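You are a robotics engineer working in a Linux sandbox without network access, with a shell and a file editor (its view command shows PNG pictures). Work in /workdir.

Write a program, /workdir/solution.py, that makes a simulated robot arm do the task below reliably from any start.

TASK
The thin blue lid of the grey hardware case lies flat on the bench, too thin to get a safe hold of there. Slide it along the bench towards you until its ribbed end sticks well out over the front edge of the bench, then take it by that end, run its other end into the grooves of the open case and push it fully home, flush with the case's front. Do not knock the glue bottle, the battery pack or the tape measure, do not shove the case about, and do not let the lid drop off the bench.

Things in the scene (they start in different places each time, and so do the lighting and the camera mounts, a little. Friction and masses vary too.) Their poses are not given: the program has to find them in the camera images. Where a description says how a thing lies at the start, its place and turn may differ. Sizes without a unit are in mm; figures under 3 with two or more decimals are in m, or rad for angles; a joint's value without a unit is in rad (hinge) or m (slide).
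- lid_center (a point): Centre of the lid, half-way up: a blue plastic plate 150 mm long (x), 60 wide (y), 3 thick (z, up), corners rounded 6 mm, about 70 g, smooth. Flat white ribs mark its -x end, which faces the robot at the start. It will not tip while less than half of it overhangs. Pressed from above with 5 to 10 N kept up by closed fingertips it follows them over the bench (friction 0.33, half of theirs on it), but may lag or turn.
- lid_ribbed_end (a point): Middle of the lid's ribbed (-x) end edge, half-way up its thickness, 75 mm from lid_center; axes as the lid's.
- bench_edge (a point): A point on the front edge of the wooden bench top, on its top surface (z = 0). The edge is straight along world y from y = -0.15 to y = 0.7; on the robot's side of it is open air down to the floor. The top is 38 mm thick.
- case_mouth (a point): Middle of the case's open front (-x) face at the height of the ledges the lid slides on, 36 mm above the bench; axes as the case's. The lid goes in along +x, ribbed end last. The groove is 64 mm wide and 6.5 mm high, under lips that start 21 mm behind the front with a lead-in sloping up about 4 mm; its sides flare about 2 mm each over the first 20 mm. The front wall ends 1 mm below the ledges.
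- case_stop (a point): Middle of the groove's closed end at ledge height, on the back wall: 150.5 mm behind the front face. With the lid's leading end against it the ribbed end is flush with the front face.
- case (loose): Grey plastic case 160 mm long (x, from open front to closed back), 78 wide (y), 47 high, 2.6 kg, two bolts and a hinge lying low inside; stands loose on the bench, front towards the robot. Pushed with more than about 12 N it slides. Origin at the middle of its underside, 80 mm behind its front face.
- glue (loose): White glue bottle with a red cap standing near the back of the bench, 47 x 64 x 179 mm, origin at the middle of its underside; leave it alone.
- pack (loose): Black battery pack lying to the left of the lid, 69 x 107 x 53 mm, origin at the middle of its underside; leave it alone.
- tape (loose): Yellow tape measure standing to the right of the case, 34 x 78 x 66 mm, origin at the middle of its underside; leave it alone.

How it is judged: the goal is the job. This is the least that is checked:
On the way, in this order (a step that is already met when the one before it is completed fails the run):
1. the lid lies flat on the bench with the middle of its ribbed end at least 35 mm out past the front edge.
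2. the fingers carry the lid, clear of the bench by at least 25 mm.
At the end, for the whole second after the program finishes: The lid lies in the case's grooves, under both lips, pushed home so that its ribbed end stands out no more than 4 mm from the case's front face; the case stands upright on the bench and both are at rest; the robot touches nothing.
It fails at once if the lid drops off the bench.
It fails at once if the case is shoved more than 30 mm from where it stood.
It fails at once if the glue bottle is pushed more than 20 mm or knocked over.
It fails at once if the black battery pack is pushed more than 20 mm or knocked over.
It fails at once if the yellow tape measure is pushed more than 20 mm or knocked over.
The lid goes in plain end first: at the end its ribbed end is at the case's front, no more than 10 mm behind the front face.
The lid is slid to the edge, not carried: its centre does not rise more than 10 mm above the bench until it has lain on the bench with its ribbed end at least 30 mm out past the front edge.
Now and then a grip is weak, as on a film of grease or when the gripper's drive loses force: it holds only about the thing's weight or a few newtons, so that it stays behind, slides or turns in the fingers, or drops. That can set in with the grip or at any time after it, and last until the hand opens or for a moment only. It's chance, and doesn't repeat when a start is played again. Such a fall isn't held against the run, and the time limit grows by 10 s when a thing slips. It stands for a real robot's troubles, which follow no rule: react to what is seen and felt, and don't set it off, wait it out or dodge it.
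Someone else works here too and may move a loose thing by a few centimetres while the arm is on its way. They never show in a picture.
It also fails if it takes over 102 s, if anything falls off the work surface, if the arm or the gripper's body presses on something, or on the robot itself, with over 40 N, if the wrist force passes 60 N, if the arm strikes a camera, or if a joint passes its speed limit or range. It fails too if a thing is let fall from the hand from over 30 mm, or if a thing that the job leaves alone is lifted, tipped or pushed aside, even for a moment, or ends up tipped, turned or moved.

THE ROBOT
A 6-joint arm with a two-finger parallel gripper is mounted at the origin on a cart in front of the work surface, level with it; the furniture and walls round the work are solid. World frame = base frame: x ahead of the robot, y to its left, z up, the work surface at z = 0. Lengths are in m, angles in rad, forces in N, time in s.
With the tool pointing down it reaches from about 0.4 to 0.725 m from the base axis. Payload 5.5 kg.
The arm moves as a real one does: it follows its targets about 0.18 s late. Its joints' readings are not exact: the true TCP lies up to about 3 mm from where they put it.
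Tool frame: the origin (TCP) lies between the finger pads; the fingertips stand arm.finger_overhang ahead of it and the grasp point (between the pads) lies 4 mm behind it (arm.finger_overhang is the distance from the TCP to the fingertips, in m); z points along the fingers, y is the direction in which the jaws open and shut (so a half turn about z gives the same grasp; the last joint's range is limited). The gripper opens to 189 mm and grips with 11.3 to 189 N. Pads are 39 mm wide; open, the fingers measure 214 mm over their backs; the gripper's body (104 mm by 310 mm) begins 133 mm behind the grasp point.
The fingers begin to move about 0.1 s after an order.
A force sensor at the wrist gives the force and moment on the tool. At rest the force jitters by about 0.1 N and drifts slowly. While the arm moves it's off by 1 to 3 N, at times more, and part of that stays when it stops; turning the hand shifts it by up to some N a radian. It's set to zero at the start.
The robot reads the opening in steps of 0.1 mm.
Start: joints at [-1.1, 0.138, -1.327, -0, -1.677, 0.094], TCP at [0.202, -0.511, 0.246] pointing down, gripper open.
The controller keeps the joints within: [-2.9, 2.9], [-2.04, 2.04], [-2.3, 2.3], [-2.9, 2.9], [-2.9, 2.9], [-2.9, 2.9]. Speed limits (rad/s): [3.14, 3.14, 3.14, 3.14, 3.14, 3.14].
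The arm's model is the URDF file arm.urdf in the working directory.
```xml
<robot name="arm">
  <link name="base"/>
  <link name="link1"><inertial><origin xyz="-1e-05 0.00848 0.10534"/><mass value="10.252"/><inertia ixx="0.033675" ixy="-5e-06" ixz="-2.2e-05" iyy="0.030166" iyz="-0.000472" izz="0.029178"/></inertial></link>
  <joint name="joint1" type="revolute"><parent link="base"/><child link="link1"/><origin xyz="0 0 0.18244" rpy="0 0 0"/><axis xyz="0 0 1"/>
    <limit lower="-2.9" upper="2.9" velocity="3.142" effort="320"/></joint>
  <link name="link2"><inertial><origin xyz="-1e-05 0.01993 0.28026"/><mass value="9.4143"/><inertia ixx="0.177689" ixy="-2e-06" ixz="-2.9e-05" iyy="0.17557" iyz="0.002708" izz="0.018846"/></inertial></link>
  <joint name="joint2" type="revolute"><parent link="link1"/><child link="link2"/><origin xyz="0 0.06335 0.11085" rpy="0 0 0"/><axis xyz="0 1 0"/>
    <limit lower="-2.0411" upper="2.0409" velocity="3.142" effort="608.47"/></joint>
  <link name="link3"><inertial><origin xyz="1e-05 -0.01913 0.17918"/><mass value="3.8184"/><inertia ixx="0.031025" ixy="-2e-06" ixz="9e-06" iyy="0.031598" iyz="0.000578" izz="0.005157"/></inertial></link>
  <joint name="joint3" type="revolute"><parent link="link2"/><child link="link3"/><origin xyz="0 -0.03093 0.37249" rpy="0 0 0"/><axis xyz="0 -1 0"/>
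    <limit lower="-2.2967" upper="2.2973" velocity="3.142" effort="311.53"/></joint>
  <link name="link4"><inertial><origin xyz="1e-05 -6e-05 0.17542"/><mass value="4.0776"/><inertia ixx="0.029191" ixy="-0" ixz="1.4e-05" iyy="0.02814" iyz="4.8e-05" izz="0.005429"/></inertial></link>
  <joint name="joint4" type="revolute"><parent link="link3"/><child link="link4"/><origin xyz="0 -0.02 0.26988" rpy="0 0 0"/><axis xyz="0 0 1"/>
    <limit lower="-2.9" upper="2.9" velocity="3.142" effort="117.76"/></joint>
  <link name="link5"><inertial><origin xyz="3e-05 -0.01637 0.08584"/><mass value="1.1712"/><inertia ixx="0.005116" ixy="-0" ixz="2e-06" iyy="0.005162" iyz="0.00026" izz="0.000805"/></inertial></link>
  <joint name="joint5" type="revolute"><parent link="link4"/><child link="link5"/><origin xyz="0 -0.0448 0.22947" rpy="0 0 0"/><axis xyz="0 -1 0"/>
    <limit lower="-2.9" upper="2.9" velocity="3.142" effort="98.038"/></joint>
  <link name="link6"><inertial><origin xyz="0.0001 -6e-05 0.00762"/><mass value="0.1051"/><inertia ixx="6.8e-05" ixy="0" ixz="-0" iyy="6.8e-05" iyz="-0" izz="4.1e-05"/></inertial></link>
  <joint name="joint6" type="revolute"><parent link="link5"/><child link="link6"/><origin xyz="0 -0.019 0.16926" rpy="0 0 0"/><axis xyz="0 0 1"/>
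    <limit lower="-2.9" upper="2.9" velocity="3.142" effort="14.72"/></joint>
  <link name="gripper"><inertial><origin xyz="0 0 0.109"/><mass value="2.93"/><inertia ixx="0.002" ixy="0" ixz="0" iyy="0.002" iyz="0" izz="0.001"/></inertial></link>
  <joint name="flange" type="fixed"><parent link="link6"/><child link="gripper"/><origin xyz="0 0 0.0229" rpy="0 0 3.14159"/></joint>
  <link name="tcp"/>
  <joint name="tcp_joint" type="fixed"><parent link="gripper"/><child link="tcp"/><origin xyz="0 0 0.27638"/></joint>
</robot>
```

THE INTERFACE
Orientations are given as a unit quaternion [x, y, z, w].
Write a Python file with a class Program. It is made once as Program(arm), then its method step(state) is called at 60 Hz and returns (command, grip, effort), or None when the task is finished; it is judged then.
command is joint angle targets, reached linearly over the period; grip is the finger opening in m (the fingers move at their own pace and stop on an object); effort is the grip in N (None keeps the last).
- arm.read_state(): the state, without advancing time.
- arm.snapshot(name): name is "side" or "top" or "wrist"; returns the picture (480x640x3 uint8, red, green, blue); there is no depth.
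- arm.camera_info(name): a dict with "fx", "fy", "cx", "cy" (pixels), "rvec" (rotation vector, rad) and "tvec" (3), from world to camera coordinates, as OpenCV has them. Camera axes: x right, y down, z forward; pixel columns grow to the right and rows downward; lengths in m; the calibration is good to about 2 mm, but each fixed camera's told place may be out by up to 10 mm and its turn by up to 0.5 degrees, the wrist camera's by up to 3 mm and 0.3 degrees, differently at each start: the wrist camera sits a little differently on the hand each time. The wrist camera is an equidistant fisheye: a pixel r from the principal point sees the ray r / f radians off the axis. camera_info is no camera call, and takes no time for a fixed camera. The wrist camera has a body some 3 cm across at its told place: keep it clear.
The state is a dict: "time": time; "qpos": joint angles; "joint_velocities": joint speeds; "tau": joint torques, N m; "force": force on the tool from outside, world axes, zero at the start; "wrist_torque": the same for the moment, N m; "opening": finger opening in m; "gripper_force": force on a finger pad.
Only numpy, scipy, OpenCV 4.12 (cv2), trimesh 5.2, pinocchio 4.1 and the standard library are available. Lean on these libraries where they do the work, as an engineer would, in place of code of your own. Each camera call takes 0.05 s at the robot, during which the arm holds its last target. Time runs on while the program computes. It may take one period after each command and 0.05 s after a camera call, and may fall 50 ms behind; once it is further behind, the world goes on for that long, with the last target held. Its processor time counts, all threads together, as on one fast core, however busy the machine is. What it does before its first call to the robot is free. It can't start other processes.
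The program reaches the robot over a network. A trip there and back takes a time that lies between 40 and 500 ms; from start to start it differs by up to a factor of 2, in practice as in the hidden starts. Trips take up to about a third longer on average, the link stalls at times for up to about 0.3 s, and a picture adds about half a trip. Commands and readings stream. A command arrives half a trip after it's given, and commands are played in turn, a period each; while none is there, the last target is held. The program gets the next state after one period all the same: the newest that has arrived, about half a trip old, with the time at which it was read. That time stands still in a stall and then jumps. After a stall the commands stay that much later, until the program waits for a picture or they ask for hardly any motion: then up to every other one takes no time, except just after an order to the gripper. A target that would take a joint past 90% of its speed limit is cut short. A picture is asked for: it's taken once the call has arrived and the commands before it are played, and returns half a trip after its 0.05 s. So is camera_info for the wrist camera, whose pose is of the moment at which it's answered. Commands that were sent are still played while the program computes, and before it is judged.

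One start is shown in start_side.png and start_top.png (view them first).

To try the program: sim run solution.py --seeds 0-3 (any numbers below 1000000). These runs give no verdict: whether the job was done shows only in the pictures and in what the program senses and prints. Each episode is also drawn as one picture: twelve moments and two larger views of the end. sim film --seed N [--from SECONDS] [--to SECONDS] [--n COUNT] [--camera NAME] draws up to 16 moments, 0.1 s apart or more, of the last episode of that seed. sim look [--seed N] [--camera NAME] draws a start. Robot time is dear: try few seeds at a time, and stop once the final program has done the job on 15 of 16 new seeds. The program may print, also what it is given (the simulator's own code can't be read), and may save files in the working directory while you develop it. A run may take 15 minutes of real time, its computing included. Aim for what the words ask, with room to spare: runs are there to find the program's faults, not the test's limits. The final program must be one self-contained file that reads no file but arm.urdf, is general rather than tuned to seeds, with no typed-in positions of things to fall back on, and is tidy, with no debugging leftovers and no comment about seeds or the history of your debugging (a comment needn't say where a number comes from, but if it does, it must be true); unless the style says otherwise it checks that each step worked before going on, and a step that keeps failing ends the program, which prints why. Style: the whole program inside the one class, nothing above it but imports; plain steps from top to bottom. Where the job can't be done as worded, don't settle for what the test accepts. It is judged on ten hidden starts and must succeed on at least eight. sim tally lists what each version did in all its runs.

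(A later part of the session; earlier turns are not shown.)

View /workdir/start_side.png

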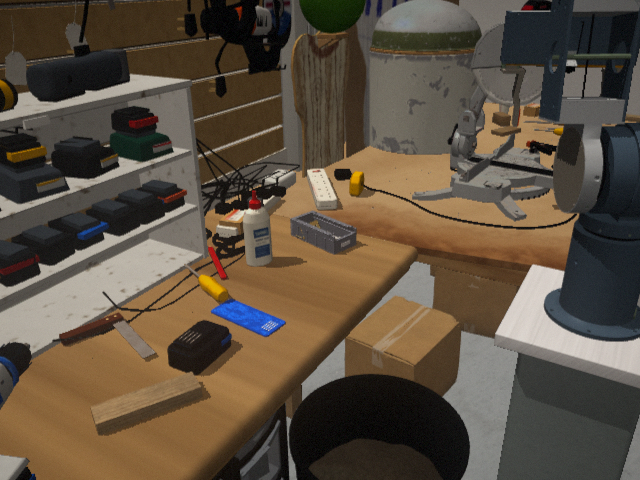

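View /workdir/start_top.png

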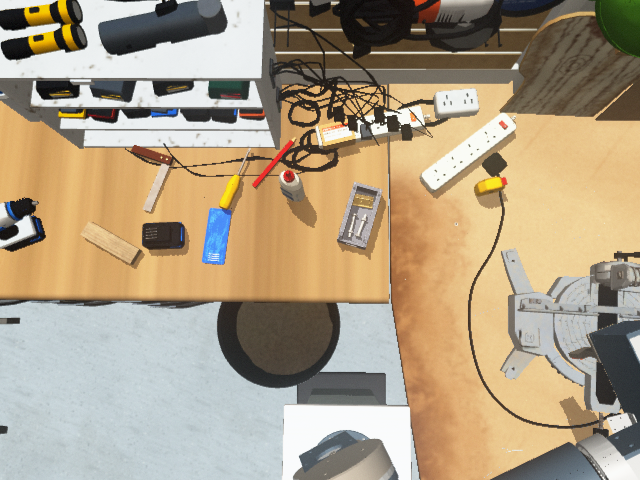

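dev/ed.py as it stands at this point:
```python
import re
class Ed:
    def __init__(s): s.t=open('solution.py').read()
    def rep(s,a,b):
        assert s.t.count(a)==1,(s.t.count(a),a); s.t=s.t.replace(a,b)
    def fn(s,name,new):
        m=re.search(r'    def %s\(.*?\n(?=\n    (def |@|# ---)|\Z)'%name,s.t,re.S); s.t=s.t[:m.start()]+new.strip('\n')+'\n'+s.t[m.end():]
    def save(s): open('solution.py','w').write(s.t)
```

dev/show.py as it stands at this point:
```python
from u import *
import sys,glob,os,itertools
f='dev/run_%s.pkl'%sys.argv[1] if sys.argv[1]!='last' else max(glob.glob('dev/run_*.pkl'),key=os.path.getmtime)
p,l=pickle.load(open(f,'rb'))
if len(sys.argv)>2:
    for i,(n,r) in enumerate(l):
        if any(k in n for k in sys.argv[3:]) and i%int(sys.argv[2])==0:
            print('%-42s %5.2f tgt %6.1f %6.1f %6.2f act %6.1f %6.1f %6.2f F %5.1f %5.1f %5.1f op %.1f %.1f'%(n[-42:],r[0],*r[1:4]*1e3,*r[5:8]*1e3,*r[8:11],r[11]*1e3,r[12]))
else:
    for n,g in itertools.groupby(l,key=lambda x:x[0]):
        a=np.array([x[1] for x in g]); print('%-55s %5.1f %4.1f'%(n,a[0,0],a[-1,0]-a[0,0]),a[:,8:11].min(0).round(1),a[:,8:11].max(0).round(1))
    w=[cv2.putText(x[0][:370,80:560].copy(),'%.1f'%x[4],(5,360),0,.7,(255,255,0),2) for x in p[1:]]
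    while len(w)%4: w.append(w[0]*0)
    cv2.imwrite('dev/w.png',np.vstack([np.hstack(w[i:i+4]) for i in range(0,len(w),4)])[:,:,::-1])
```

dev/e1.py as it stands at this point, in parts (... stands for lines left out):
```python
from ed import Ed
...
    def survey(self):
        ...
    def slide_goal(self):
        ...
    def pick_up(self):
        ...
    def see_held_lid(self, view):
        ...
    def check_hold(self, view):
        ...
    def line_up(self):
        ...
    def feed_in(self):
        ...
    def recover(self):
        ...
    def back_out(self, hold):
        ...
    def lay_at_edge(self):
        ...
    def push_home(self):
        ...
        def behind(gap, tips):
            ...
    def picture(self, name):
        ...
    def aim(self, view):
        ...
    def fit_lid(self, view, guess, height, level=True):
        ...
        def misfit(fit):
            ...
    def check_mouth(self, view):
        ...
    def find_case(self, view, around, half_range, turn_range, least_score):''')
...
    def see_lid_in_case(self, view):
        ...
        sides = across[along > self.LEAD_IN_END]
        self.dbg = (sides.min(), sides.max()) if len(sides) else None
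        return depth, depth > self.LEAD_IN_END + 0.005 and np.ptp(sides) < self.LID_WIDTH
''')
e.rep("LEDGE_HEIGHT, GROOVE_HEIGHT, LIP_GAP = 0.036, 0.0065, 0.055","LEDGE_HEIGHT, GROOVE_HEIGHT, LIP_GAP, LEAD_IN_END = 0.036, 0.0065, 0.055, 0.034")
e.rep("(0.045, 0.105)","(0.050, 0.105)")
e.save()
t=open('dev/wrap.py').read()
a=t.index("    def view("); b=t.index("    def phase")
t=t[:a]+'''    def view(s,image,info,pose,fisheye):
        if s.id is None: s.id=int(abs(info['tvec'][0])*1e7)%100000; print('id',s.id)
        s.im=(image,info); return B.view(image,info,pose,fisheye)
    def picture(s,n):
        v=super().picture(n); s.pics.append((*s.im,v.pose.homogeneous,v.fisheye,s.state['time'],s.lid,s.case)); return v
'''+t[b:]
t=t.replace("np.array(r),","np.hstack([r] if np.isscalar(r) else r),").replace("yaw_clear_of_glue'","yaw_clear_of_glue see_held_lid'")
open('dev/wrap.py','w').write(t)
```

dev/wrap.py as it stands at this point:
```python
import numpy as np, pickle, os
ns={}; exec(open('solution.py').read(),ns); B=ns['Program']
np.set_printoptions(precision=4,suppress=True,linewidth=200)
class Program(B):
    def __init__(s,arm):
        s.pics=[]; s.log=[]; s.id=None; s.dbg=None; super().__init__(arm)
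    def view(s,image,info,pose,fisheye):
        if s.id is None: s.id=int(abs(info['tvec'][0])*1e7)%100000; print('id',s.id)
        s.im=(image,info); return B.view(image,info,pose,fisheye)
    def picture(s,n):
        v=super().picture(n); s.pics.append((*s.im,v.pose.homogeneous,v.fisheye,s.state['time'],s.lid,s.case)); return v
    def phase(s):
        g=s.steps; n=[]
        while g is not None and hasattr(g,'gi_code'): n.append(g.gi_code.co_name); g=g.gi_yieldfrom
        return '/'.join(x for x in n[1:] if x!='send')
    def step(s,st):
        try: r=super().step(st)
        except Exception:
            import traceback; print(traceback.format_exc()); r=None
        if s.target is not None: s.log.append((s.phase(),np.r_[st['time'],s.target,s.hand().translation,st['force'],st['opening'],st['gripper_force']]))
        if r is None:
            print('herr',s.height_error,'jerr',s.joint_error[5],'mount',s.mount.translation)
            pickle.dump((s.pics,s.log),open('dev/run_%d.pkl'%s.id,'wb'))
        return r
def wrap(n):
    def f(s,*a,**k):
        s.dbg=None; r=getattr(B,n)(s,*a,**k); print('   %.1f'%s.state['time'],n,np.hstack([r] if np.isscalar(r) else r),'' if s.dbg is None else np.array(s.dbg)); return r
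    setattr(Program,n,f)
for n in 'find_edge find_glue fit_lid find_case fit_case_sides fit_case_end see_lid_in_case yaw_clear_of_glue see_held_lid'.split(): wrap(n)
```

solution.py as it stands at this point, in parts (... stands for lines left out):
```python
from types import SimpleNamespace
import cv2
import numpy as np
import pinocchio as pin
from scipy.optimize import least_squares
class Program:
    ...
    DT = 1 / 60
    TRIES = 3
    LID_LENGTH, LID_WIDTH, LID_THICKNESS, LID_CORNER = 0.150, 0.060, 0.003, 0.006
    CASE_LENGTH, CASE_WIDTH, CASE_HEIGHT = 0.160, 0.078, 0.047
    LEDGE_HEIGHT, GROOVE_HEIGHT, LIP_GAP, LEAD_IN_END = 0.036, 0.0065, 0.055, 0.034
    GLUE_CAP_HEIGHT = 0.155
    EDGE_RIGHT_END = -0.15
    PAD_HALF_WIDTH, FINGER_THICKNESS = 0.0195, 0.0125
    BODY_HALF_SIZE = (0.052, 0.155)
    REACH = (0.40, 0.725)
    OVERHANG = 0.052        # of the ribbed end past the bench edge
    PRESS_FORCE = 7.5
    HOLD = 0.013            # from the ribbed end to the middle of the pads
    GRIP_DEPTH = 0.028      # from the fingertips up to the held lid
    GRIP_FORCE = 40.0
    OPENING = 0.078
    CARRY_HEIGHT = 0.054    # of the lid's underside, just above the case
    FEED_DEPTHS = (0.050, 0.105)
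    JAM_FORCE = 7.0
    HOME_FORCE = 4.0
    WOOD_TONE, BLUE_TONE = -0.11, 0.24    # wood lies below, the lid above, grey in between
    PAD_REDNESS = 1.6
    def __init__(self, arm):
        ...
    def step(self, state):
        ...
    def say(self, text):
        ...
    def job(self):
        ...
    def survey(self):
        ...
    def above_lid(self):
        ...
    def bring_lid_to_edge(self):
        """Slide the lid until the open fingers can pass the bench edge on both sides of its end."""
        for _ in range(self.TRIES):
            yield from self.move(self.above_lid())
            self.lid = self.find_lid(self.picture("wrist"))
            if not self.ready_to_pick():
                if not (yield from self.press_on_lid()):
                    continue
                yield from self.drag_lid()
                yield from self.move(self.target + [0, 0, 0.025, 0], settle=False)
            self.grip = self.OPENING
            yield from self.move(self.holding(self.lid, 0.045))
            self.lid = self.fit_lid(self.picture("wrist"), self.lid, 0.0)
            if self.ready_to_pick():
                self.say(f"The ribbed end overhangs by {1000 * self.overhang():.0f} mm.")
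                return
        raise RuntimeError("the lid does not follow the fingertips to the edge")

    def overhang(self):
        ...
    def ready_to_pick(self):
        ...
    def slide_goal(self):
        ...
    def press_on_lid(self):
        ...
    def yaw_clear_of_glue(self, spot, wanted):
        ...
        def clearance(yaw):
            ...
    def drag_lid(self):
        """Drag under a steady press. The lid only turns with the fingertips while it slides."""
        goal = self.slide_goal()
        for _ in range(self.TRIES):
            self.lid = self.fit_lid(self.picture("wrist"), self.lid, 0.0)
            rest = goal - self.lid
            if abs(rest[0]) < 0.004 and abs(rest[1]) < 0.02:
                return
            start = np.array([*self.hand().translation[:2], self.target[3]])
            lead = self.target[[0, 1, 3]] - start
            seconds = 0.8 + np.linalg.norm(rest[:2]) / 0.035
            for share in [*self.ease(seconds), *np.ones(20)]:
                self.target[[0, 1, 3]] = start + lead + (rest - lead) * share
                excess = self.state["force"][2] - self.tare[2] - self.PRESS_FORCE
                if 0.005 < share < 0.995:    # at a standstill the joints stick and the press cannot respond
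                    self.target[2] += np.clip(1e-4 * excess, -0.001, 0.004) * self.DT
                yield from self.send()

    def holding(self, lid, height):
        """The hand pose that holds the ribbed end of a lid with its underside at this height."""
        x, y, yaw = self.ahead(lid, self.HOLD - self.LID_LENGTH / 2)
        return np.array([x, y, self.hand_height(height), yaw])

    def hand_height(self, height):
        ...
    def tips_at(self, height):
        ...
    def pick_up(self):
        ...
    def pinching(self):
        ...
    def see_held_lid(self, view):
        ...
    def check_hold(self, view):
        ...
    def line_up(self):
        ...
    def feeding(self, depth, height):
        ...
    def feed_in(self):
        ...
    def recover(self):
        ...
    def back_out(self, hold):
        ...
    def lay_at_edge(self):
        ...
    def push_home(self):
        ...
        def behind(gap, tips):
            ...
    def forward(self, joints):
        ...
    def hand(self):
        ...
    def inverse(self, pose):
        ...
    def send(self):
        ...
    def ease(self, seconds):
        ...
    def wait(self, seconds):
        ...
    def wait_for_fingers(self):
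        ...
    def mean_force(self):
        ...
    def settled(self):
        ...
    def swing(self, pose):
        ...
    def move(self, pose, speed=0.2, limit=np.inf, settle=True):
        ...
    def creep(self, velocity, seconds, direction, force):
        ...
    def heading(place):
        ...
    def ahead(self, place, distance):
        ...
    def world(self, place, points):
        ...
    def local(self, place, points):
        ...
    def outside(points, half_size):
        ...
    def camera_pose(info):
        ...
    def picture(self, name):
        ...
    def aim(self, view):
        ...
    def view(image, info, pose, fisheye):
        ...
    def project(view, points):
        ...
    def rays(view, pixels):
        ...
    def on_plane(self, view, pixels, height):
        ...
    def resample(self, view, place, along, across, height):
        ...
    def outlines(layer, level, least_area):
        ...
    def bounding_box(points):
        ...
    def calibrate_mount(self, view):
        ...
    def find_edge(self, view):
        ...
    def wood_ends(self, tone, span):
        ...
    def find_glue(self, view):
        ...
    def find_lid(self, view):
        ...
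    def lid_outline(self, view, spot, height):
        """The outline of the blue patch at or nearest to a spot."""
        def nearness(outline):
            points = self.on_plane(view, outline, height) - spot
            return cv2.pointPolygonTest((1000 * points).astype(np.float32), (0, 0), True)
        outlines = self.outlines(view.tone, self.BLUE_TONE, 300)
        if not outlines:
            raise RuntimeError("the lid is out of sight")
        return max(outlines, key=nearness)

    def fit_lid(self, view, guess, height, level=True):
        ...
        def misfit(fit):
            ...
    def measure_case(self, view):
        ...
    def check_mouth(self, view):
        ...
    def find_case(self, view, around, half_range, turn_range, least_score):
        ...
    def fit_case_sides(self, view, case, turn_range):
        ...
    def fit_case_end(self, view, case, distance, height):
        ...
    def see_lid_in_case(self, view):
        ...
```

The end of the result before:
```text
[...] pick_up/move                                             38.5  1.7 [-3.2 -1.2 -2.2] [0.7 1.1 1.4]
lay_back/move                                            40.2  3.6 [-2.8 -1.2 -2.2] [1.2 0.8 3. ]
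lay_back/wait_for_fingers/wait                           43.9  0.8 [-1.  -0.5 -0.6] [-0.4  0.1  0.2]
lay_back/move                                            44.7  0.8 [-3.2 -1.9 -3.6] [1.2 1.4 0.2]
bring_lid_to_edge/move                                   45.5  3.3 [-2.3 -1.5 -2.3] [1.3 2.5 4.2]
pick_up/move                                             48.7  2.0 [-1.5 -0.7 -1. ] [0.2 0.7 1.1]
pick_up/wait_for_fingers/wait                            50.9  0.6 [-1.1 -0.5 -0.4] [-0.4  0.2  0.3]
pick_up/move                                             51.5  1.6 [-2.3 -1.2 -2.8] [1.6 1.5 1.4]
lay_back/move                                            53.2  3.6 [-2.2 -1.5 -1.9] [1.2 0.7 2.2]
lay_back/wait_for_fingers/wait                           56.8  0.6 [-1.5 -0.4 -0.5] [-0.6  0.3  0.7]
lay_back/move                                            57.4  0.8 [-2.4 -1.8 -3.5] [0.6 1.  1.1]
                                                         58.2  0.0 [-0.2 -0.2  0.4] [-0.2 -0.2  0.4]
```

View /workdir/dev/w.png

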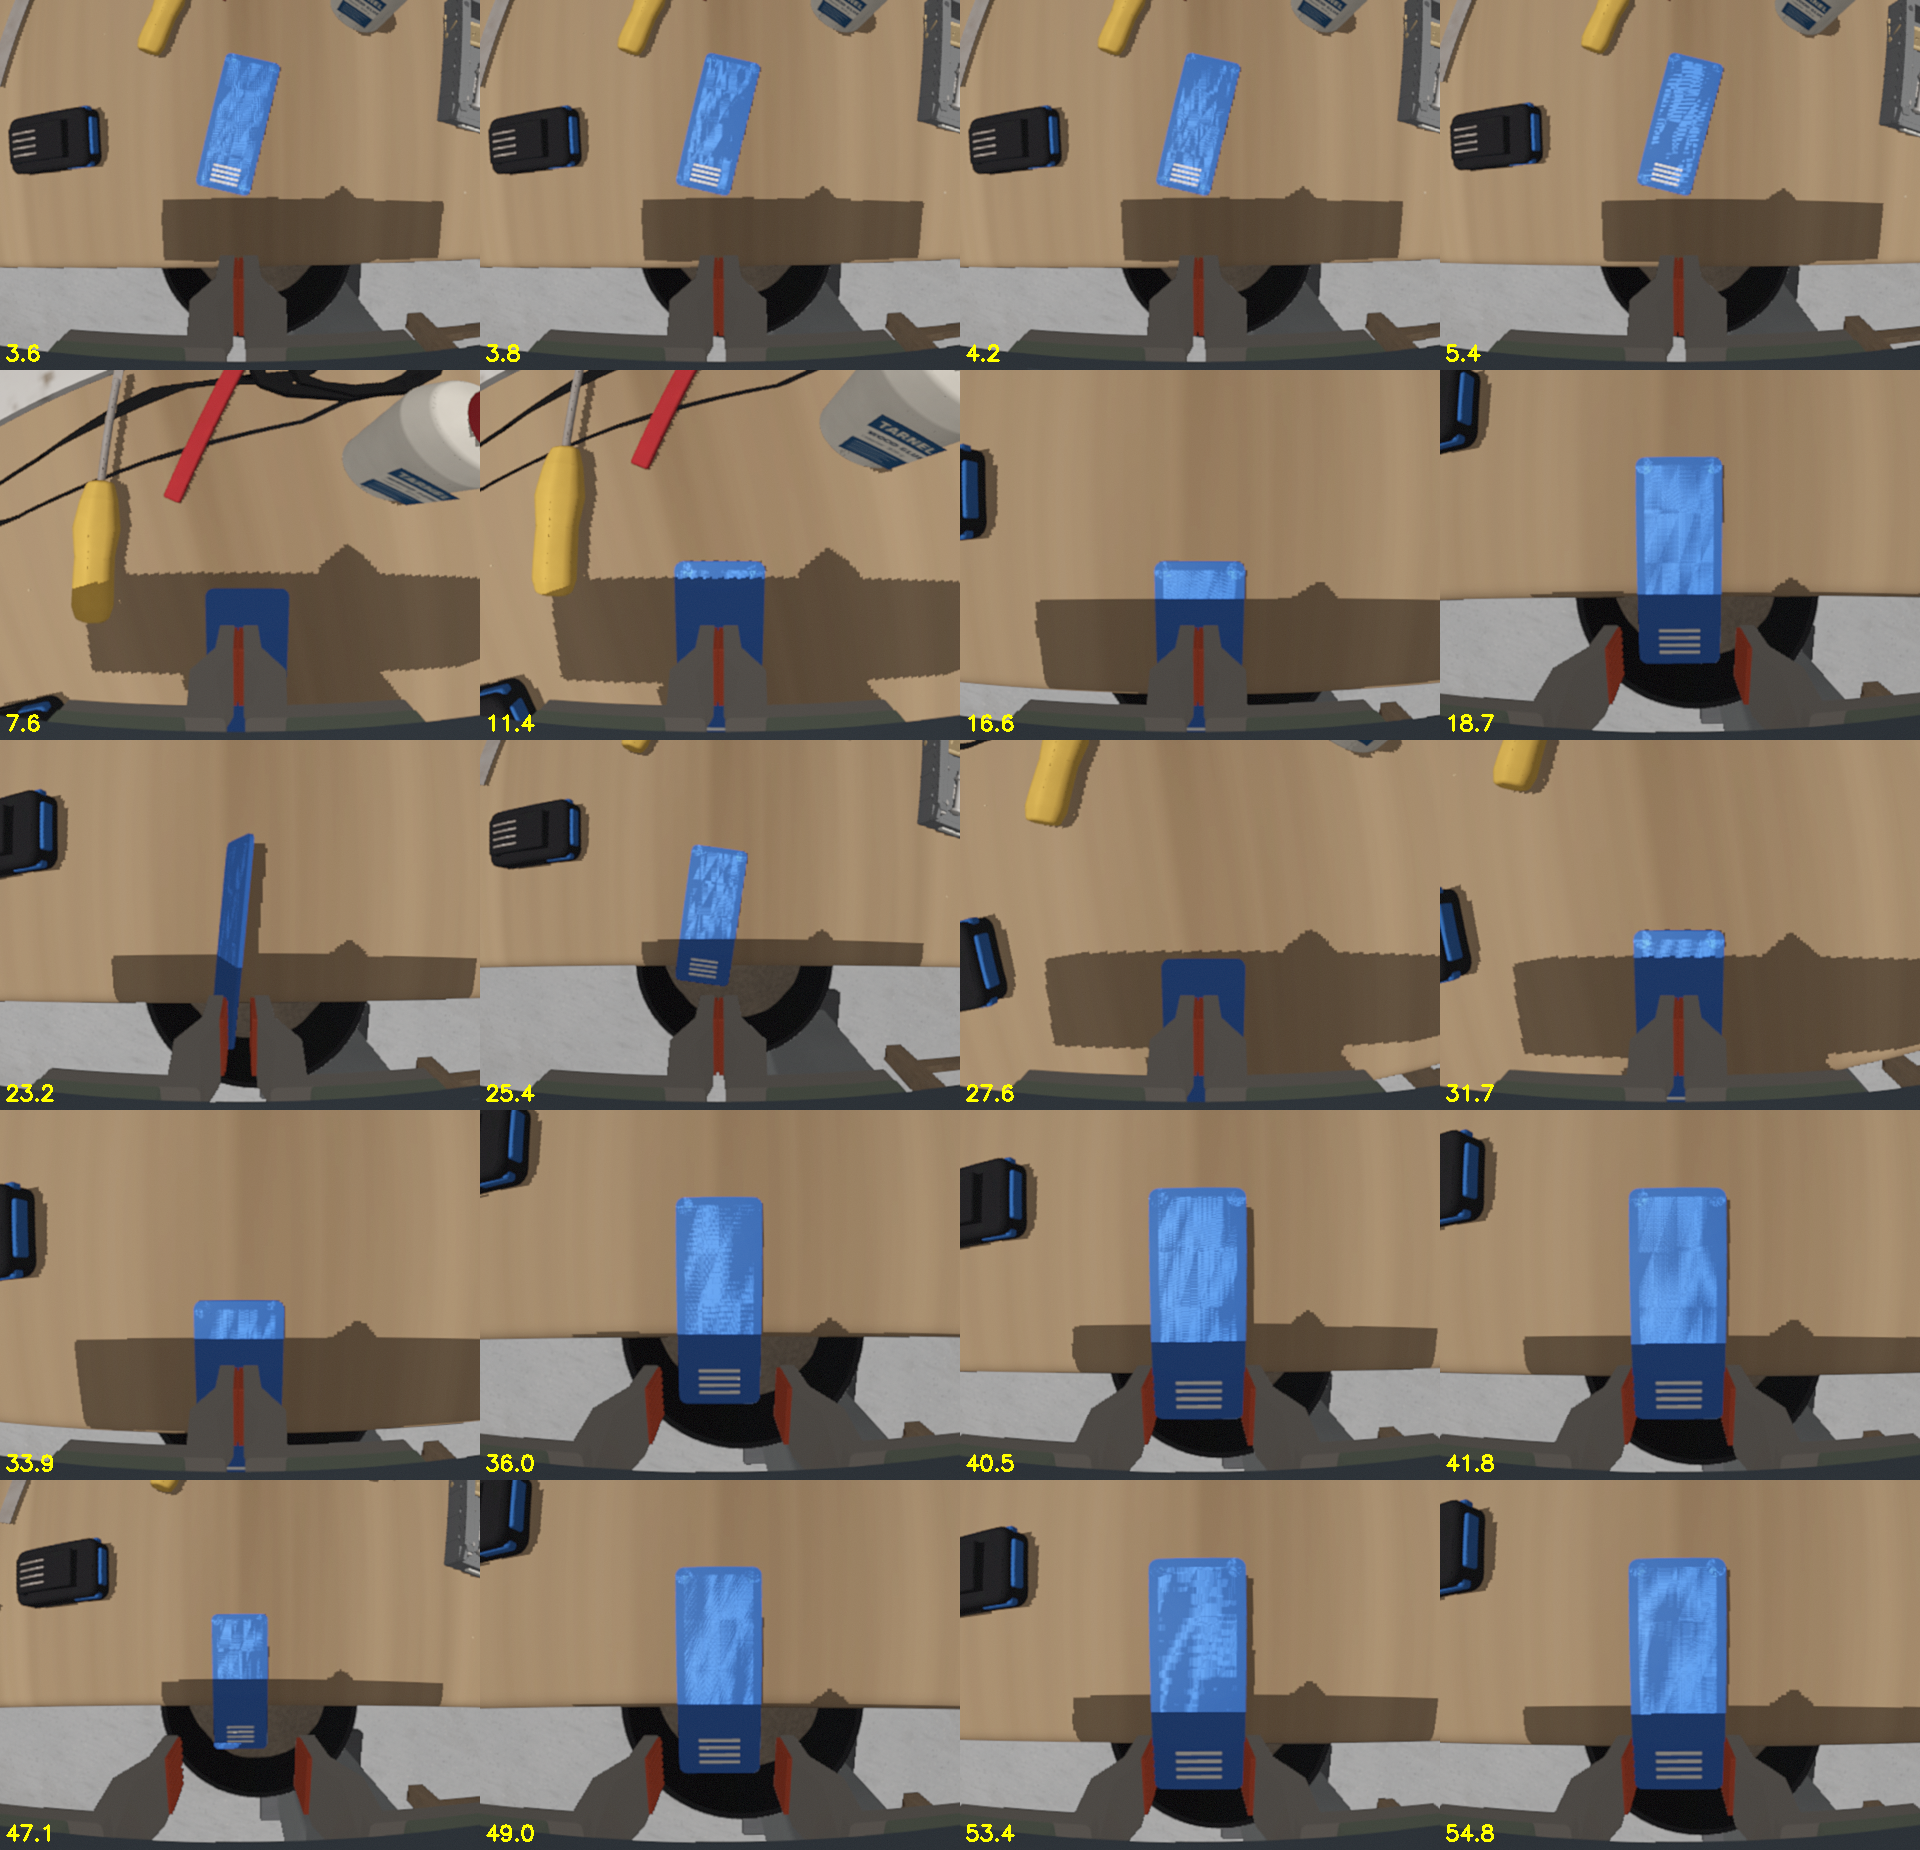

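```bash
cd /workdir; cat > dev/e2.py <<'E'
from ed import Ed
e=Ed()
e.rep('''            self.lid = self.fit_lid(self.picture("wrist"), self.lid, 0.0)
            rest = goal - self.lid
            if abs(rest[0]) < 0.004 and abs(rest[1]) < 0.02:
                return
''','''            seen = self.fit_lid(self.picture("wrist"), self.lid, 0.0)
            if np.linalg.norm((seen - self.lid)[:2]) > 0.015:
                self.say("The lid is not where it should be under the fingertips.")
                return False
            self.lid = seen
            rest = goal - seen
            if rest[0] > -0.004 and rest[1] < 0.02:
                return True
''')
e.rep('''0.004) * self.DT
                yield from self.send()
''','''0.004) * self.DT
                yield from self.send()
                if excess > 2 * self.PRESS_FORCE:
                    self.say("The press has grown too hard.")
                    return False
            self.lid = goal
        return False
''')
e.rep('''                if not (yield from self.press_on_lid()):
                    continue
                yield from self.drag_lid()
                yield from self.move(self.target + [0, 0, 0.025, 0], settle=False)
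''','''                dragged = (yield from self.press_on_lid()) and (yield from self.drag_lid())
                yield from self.move(self.target + [0, 0, 0.025, 0], settle=False)
                if not dragged:
                    continue
''')
e.rep('''        if not outlines:
            raise''','''        if not outlines or max(map(nearness, outlines)) < -60:
            raise''')
e.rep("The outline of the blue patch at or nearest to a spot.","The outline of the blue patch at a spot, or else of the nearest within 60 mm.")
e.save()
t=open('dev/wrap.py').read()
t=t.replace("s.lid,s.case)); return v","s.lid,s.case)); pickle.dump((s.pics,s.log),open('dev/run_%d.pkl'%s.id,'wb')); return v")
open('dev/wrap.py','w').write(t)
E
python3 dev/e2.py && sim run dev/wrap.py --seeds 1; python3 dev/show.py last; python3 dev/show.py last 12 line_up feed_in push_home | cut -c1-20,42-
```

View /workdir/dev/w.png

```text
seed 1: ran (66.1 s, 0.68 s of it while the program computed)
  peaks (forces smoothed over 0.04 s; joint_speed as a share of its limit): {'wrist_N': 7.59, 'joint_speed': 0.3}
  printed:
    id 40790
       0.3 fit_lid [0.5694 0.3531 0.2242] 
       0.3 find_case [ 0.5721 -0.0484 -0.12  ] 
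       0.3 find_glue [0.7308 0.0672] 
       7.0 find_edge [0.4134 0.014 ] 
       7.0 find_edge [0.4134 0.    ] 
       7.0 find_case [ 0.5866 -0.0613 -0.12  ] 
       7.0 fit_case_sides [ 0.5866 -0.0615 -0.122   0.6593] 
       7.0 fit_case_end [ 0.585  -0.0613 -0.122   0.4483] 
       8.2 fit_lid [0.5756 0.3414 0.2123] 
       8.2 yaw_clear_of_glue [0.2123] 
       10.4 fit_lid [0.5761 0.3414 0.2267] 
       14.1 fit_lid [0.575  0.3422 0.2265] 
       19.5 fit_lid [0.4373 0.3439 0.0019] 
       21.6 fit_lid [0.4371 0.3435 0.011 ] 
     21.6 s  The ribbed end overhangs by 51 mm.
       26.8 fit_lid [0.4636 0.3436 0.0117 0.0537 0.0481] 
       26.8 see_held_lid [0.0003 0.0059] 
     26.8 s  The lid has slipped in the fingers.
       28.1 fit_lid [0.4478 0.3432 0.0027 0.0535 0.0484] 
       28.1 see_held_lid [0.0006 0.0056] 
       33.8 fit_lid [ 0.4395  0.3429  0.0047 -0.0035 -0.013 ] 
       35.2 fit_lid [0.4378 0.3433 0.01  ] 
       37.1 fit_lid [0.4384 0.3425 0.0019] 
     37.1 s  The ribbed end overhangs by 50 mm.
       42.1 fit_lid [0.465  0.3425 0.0106 0.0534 0.0488] 
       42.1 see_held_lid [0.0007 0.0053] 
     42.1 s  The lid has slipped in the fingers.
       43.4 fit_lid [0.448  0.3423 0.0107 0.0532 0.0487] 
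       43.4 see_held_lid [0.0009 0.0054] 
       49.1 fit_lid [ 0.4391  0.3424  0.0131 -0.0015 -0.0124] 
       50.6 fit_lid [ 0.4375  0.3419 -0.0003] 
       52.5 fit_lid [0.4379 0.3423 0.0195] 
     52.5 s  The ribbed end overhangs by 50 mm.
       57.7 fit_lid [0.4642 0.3429 0.0234 0.0533 0.0482] 
       57.7 see_held_lid [0.0007 0.0058] 
     57.7 s  The lid has slipped in the fingers.
       59.0 fit_lid [0.4476 0.3427 0.0052 0.0533 0.0483] 
       59.0 see_held_lid [0.0007 0.0057] 
       64.6 fit_lid [ 0.4393  0.3424  0.0071 -0.0026 -0.0122] 
     64.6 s  Giving up: the lid could not be brought into the grooves.
    herr 0.0007938841928323941 jerr 0.014000000000000054 mount [ 0.0868  0.0063 -0.2362]
seed 1 drawn, picture: /workdir/pics/film_18_1.png
1 run
survey/move                                               2.2  4.5 [-1.9 -2.  -3.4] [3.5 3.9 2.6]
bring_lid_to_edge/move                                    6.8  1.1 [ 0.2  0.3 -0.1] [0.6 0.8 0.4]
bring_lid_to_edge/press_on_lid/move                       7.9  3.0 [-2.  -0.7 -1.7] [1.6 2.3 3.4]
bring_lid_to_edge/press_on_lid/wait                      10.9  0.2 [-0.5 -0.2 -0.3] [1.2 1.7 0.8]
bring_lid_to_edge/press_on_lid/mean_force                11.1  0.2 [-0.8  0.3 -0.8] [0.1 0.8 0.1]
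bring_lid_to_edge/press_on_lid/creep                     11.2  2.6 [-0.2 -0.1 -0.4] [1.4 1.5 1.7]
bring_lid_to_edge/drag_lid                               13.9  5.3 [ 1.2 -0.3  2.2] [3.2 1.9 7.9]
bring_lid_to_edge/move                                   19.2  2.1 [-1.7 -1.2 -2.3] [3.8 2.2 7.5]
pick_up/move                                             21.3  2.7 [-0.5 -0.1 -0.5] [1.7 1.5 1.2]
pick_up/wait_for_fingers/wait                            24.0  0.6 [ 0.   0.2 -0.2] [0.8 2.1 0.5]
pick_up/move                                             24.7  1.9 [-1.  -0.3 -2.3] [1.8 1.9 0.4]
recover/lay_at_edge/move                                 26.6  4.3 [-0.8 -0.9 -2.8] [3.1 1.8 0.6]
recover/lay_at_edge/wait_for_fingers/wait                30.9  0.6 [-0.   0.1 -1. ] [0.9 0.9 0.6]
recover/move                                             31.6  1.9 [-1.5 -1.1 -4.3] [1.7 2.5 2.3]
bring_lid_to_edge/move                                   33.5  3.3 [-1.1 -1.2 -1.6] [1.9 1.4 4.4]
pick_up/move                                             36.8  2.5 [-0.4 -0.  -0.6] [1.6 1.4 1. ]
pick_up/wait_for_fingers/wait                            39.4  0.6 [-0.1 -0.   0. ] [0.6 1.1 0.6]
pick_up/move                                             40.0  1.9 [-1.4 -1.  -3.7] [1.4 1.9 1.1]
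recover/lay_at_edge/move                                 41.9  4.2 [-0.7 -0.6 -1.7] [2.6 2.5 0.5]
recover/lay_at_edge/wait_for_fingers/wait                46.2  0.8 [-0.4 -0.1 -1.3] [0.2 0.7 0.6]
recover/move                                             47.0  1.9 [-0.8 -1.5 -2.4] [2.1 2.6 3.1]
bring_lid_to_edge/move                                   48.9  3.4 [-1.4 -1.3 -2.3] [1.9 2.3 5.3]
pick_up/move                                             52.3  2.5 [-0.8 -0.5 -0.5] [0.8 1.1 1.2]
pick_up/wait_for_fingers/wait                            54.8  0.6 [ 0.  -0.1 -0.4] [0.6 1.2 0.4]
pick_up/move                                             55.5  1.9 [-0.9 -0.8 -2.9] [1.8 2.1 0.9]
recover/lay_at_edge/move                                 57.4  4.4 [-1. -1. -2.] [1.5 1.7 0.4]
recover/lay_at_edge/wait_for_fingers/wait                61.8  0.6 [-0.6 -0.1 -0.7] [0.7 1.7 0.6]
recover/move                                             62.5  1.9 [-1.2 -1.4 -2.7] [1.9 2.4 2. ]
                                                         64.4  0.0 [-0.1  0.1  0.7] [-0.1  0.1  0.7]
```

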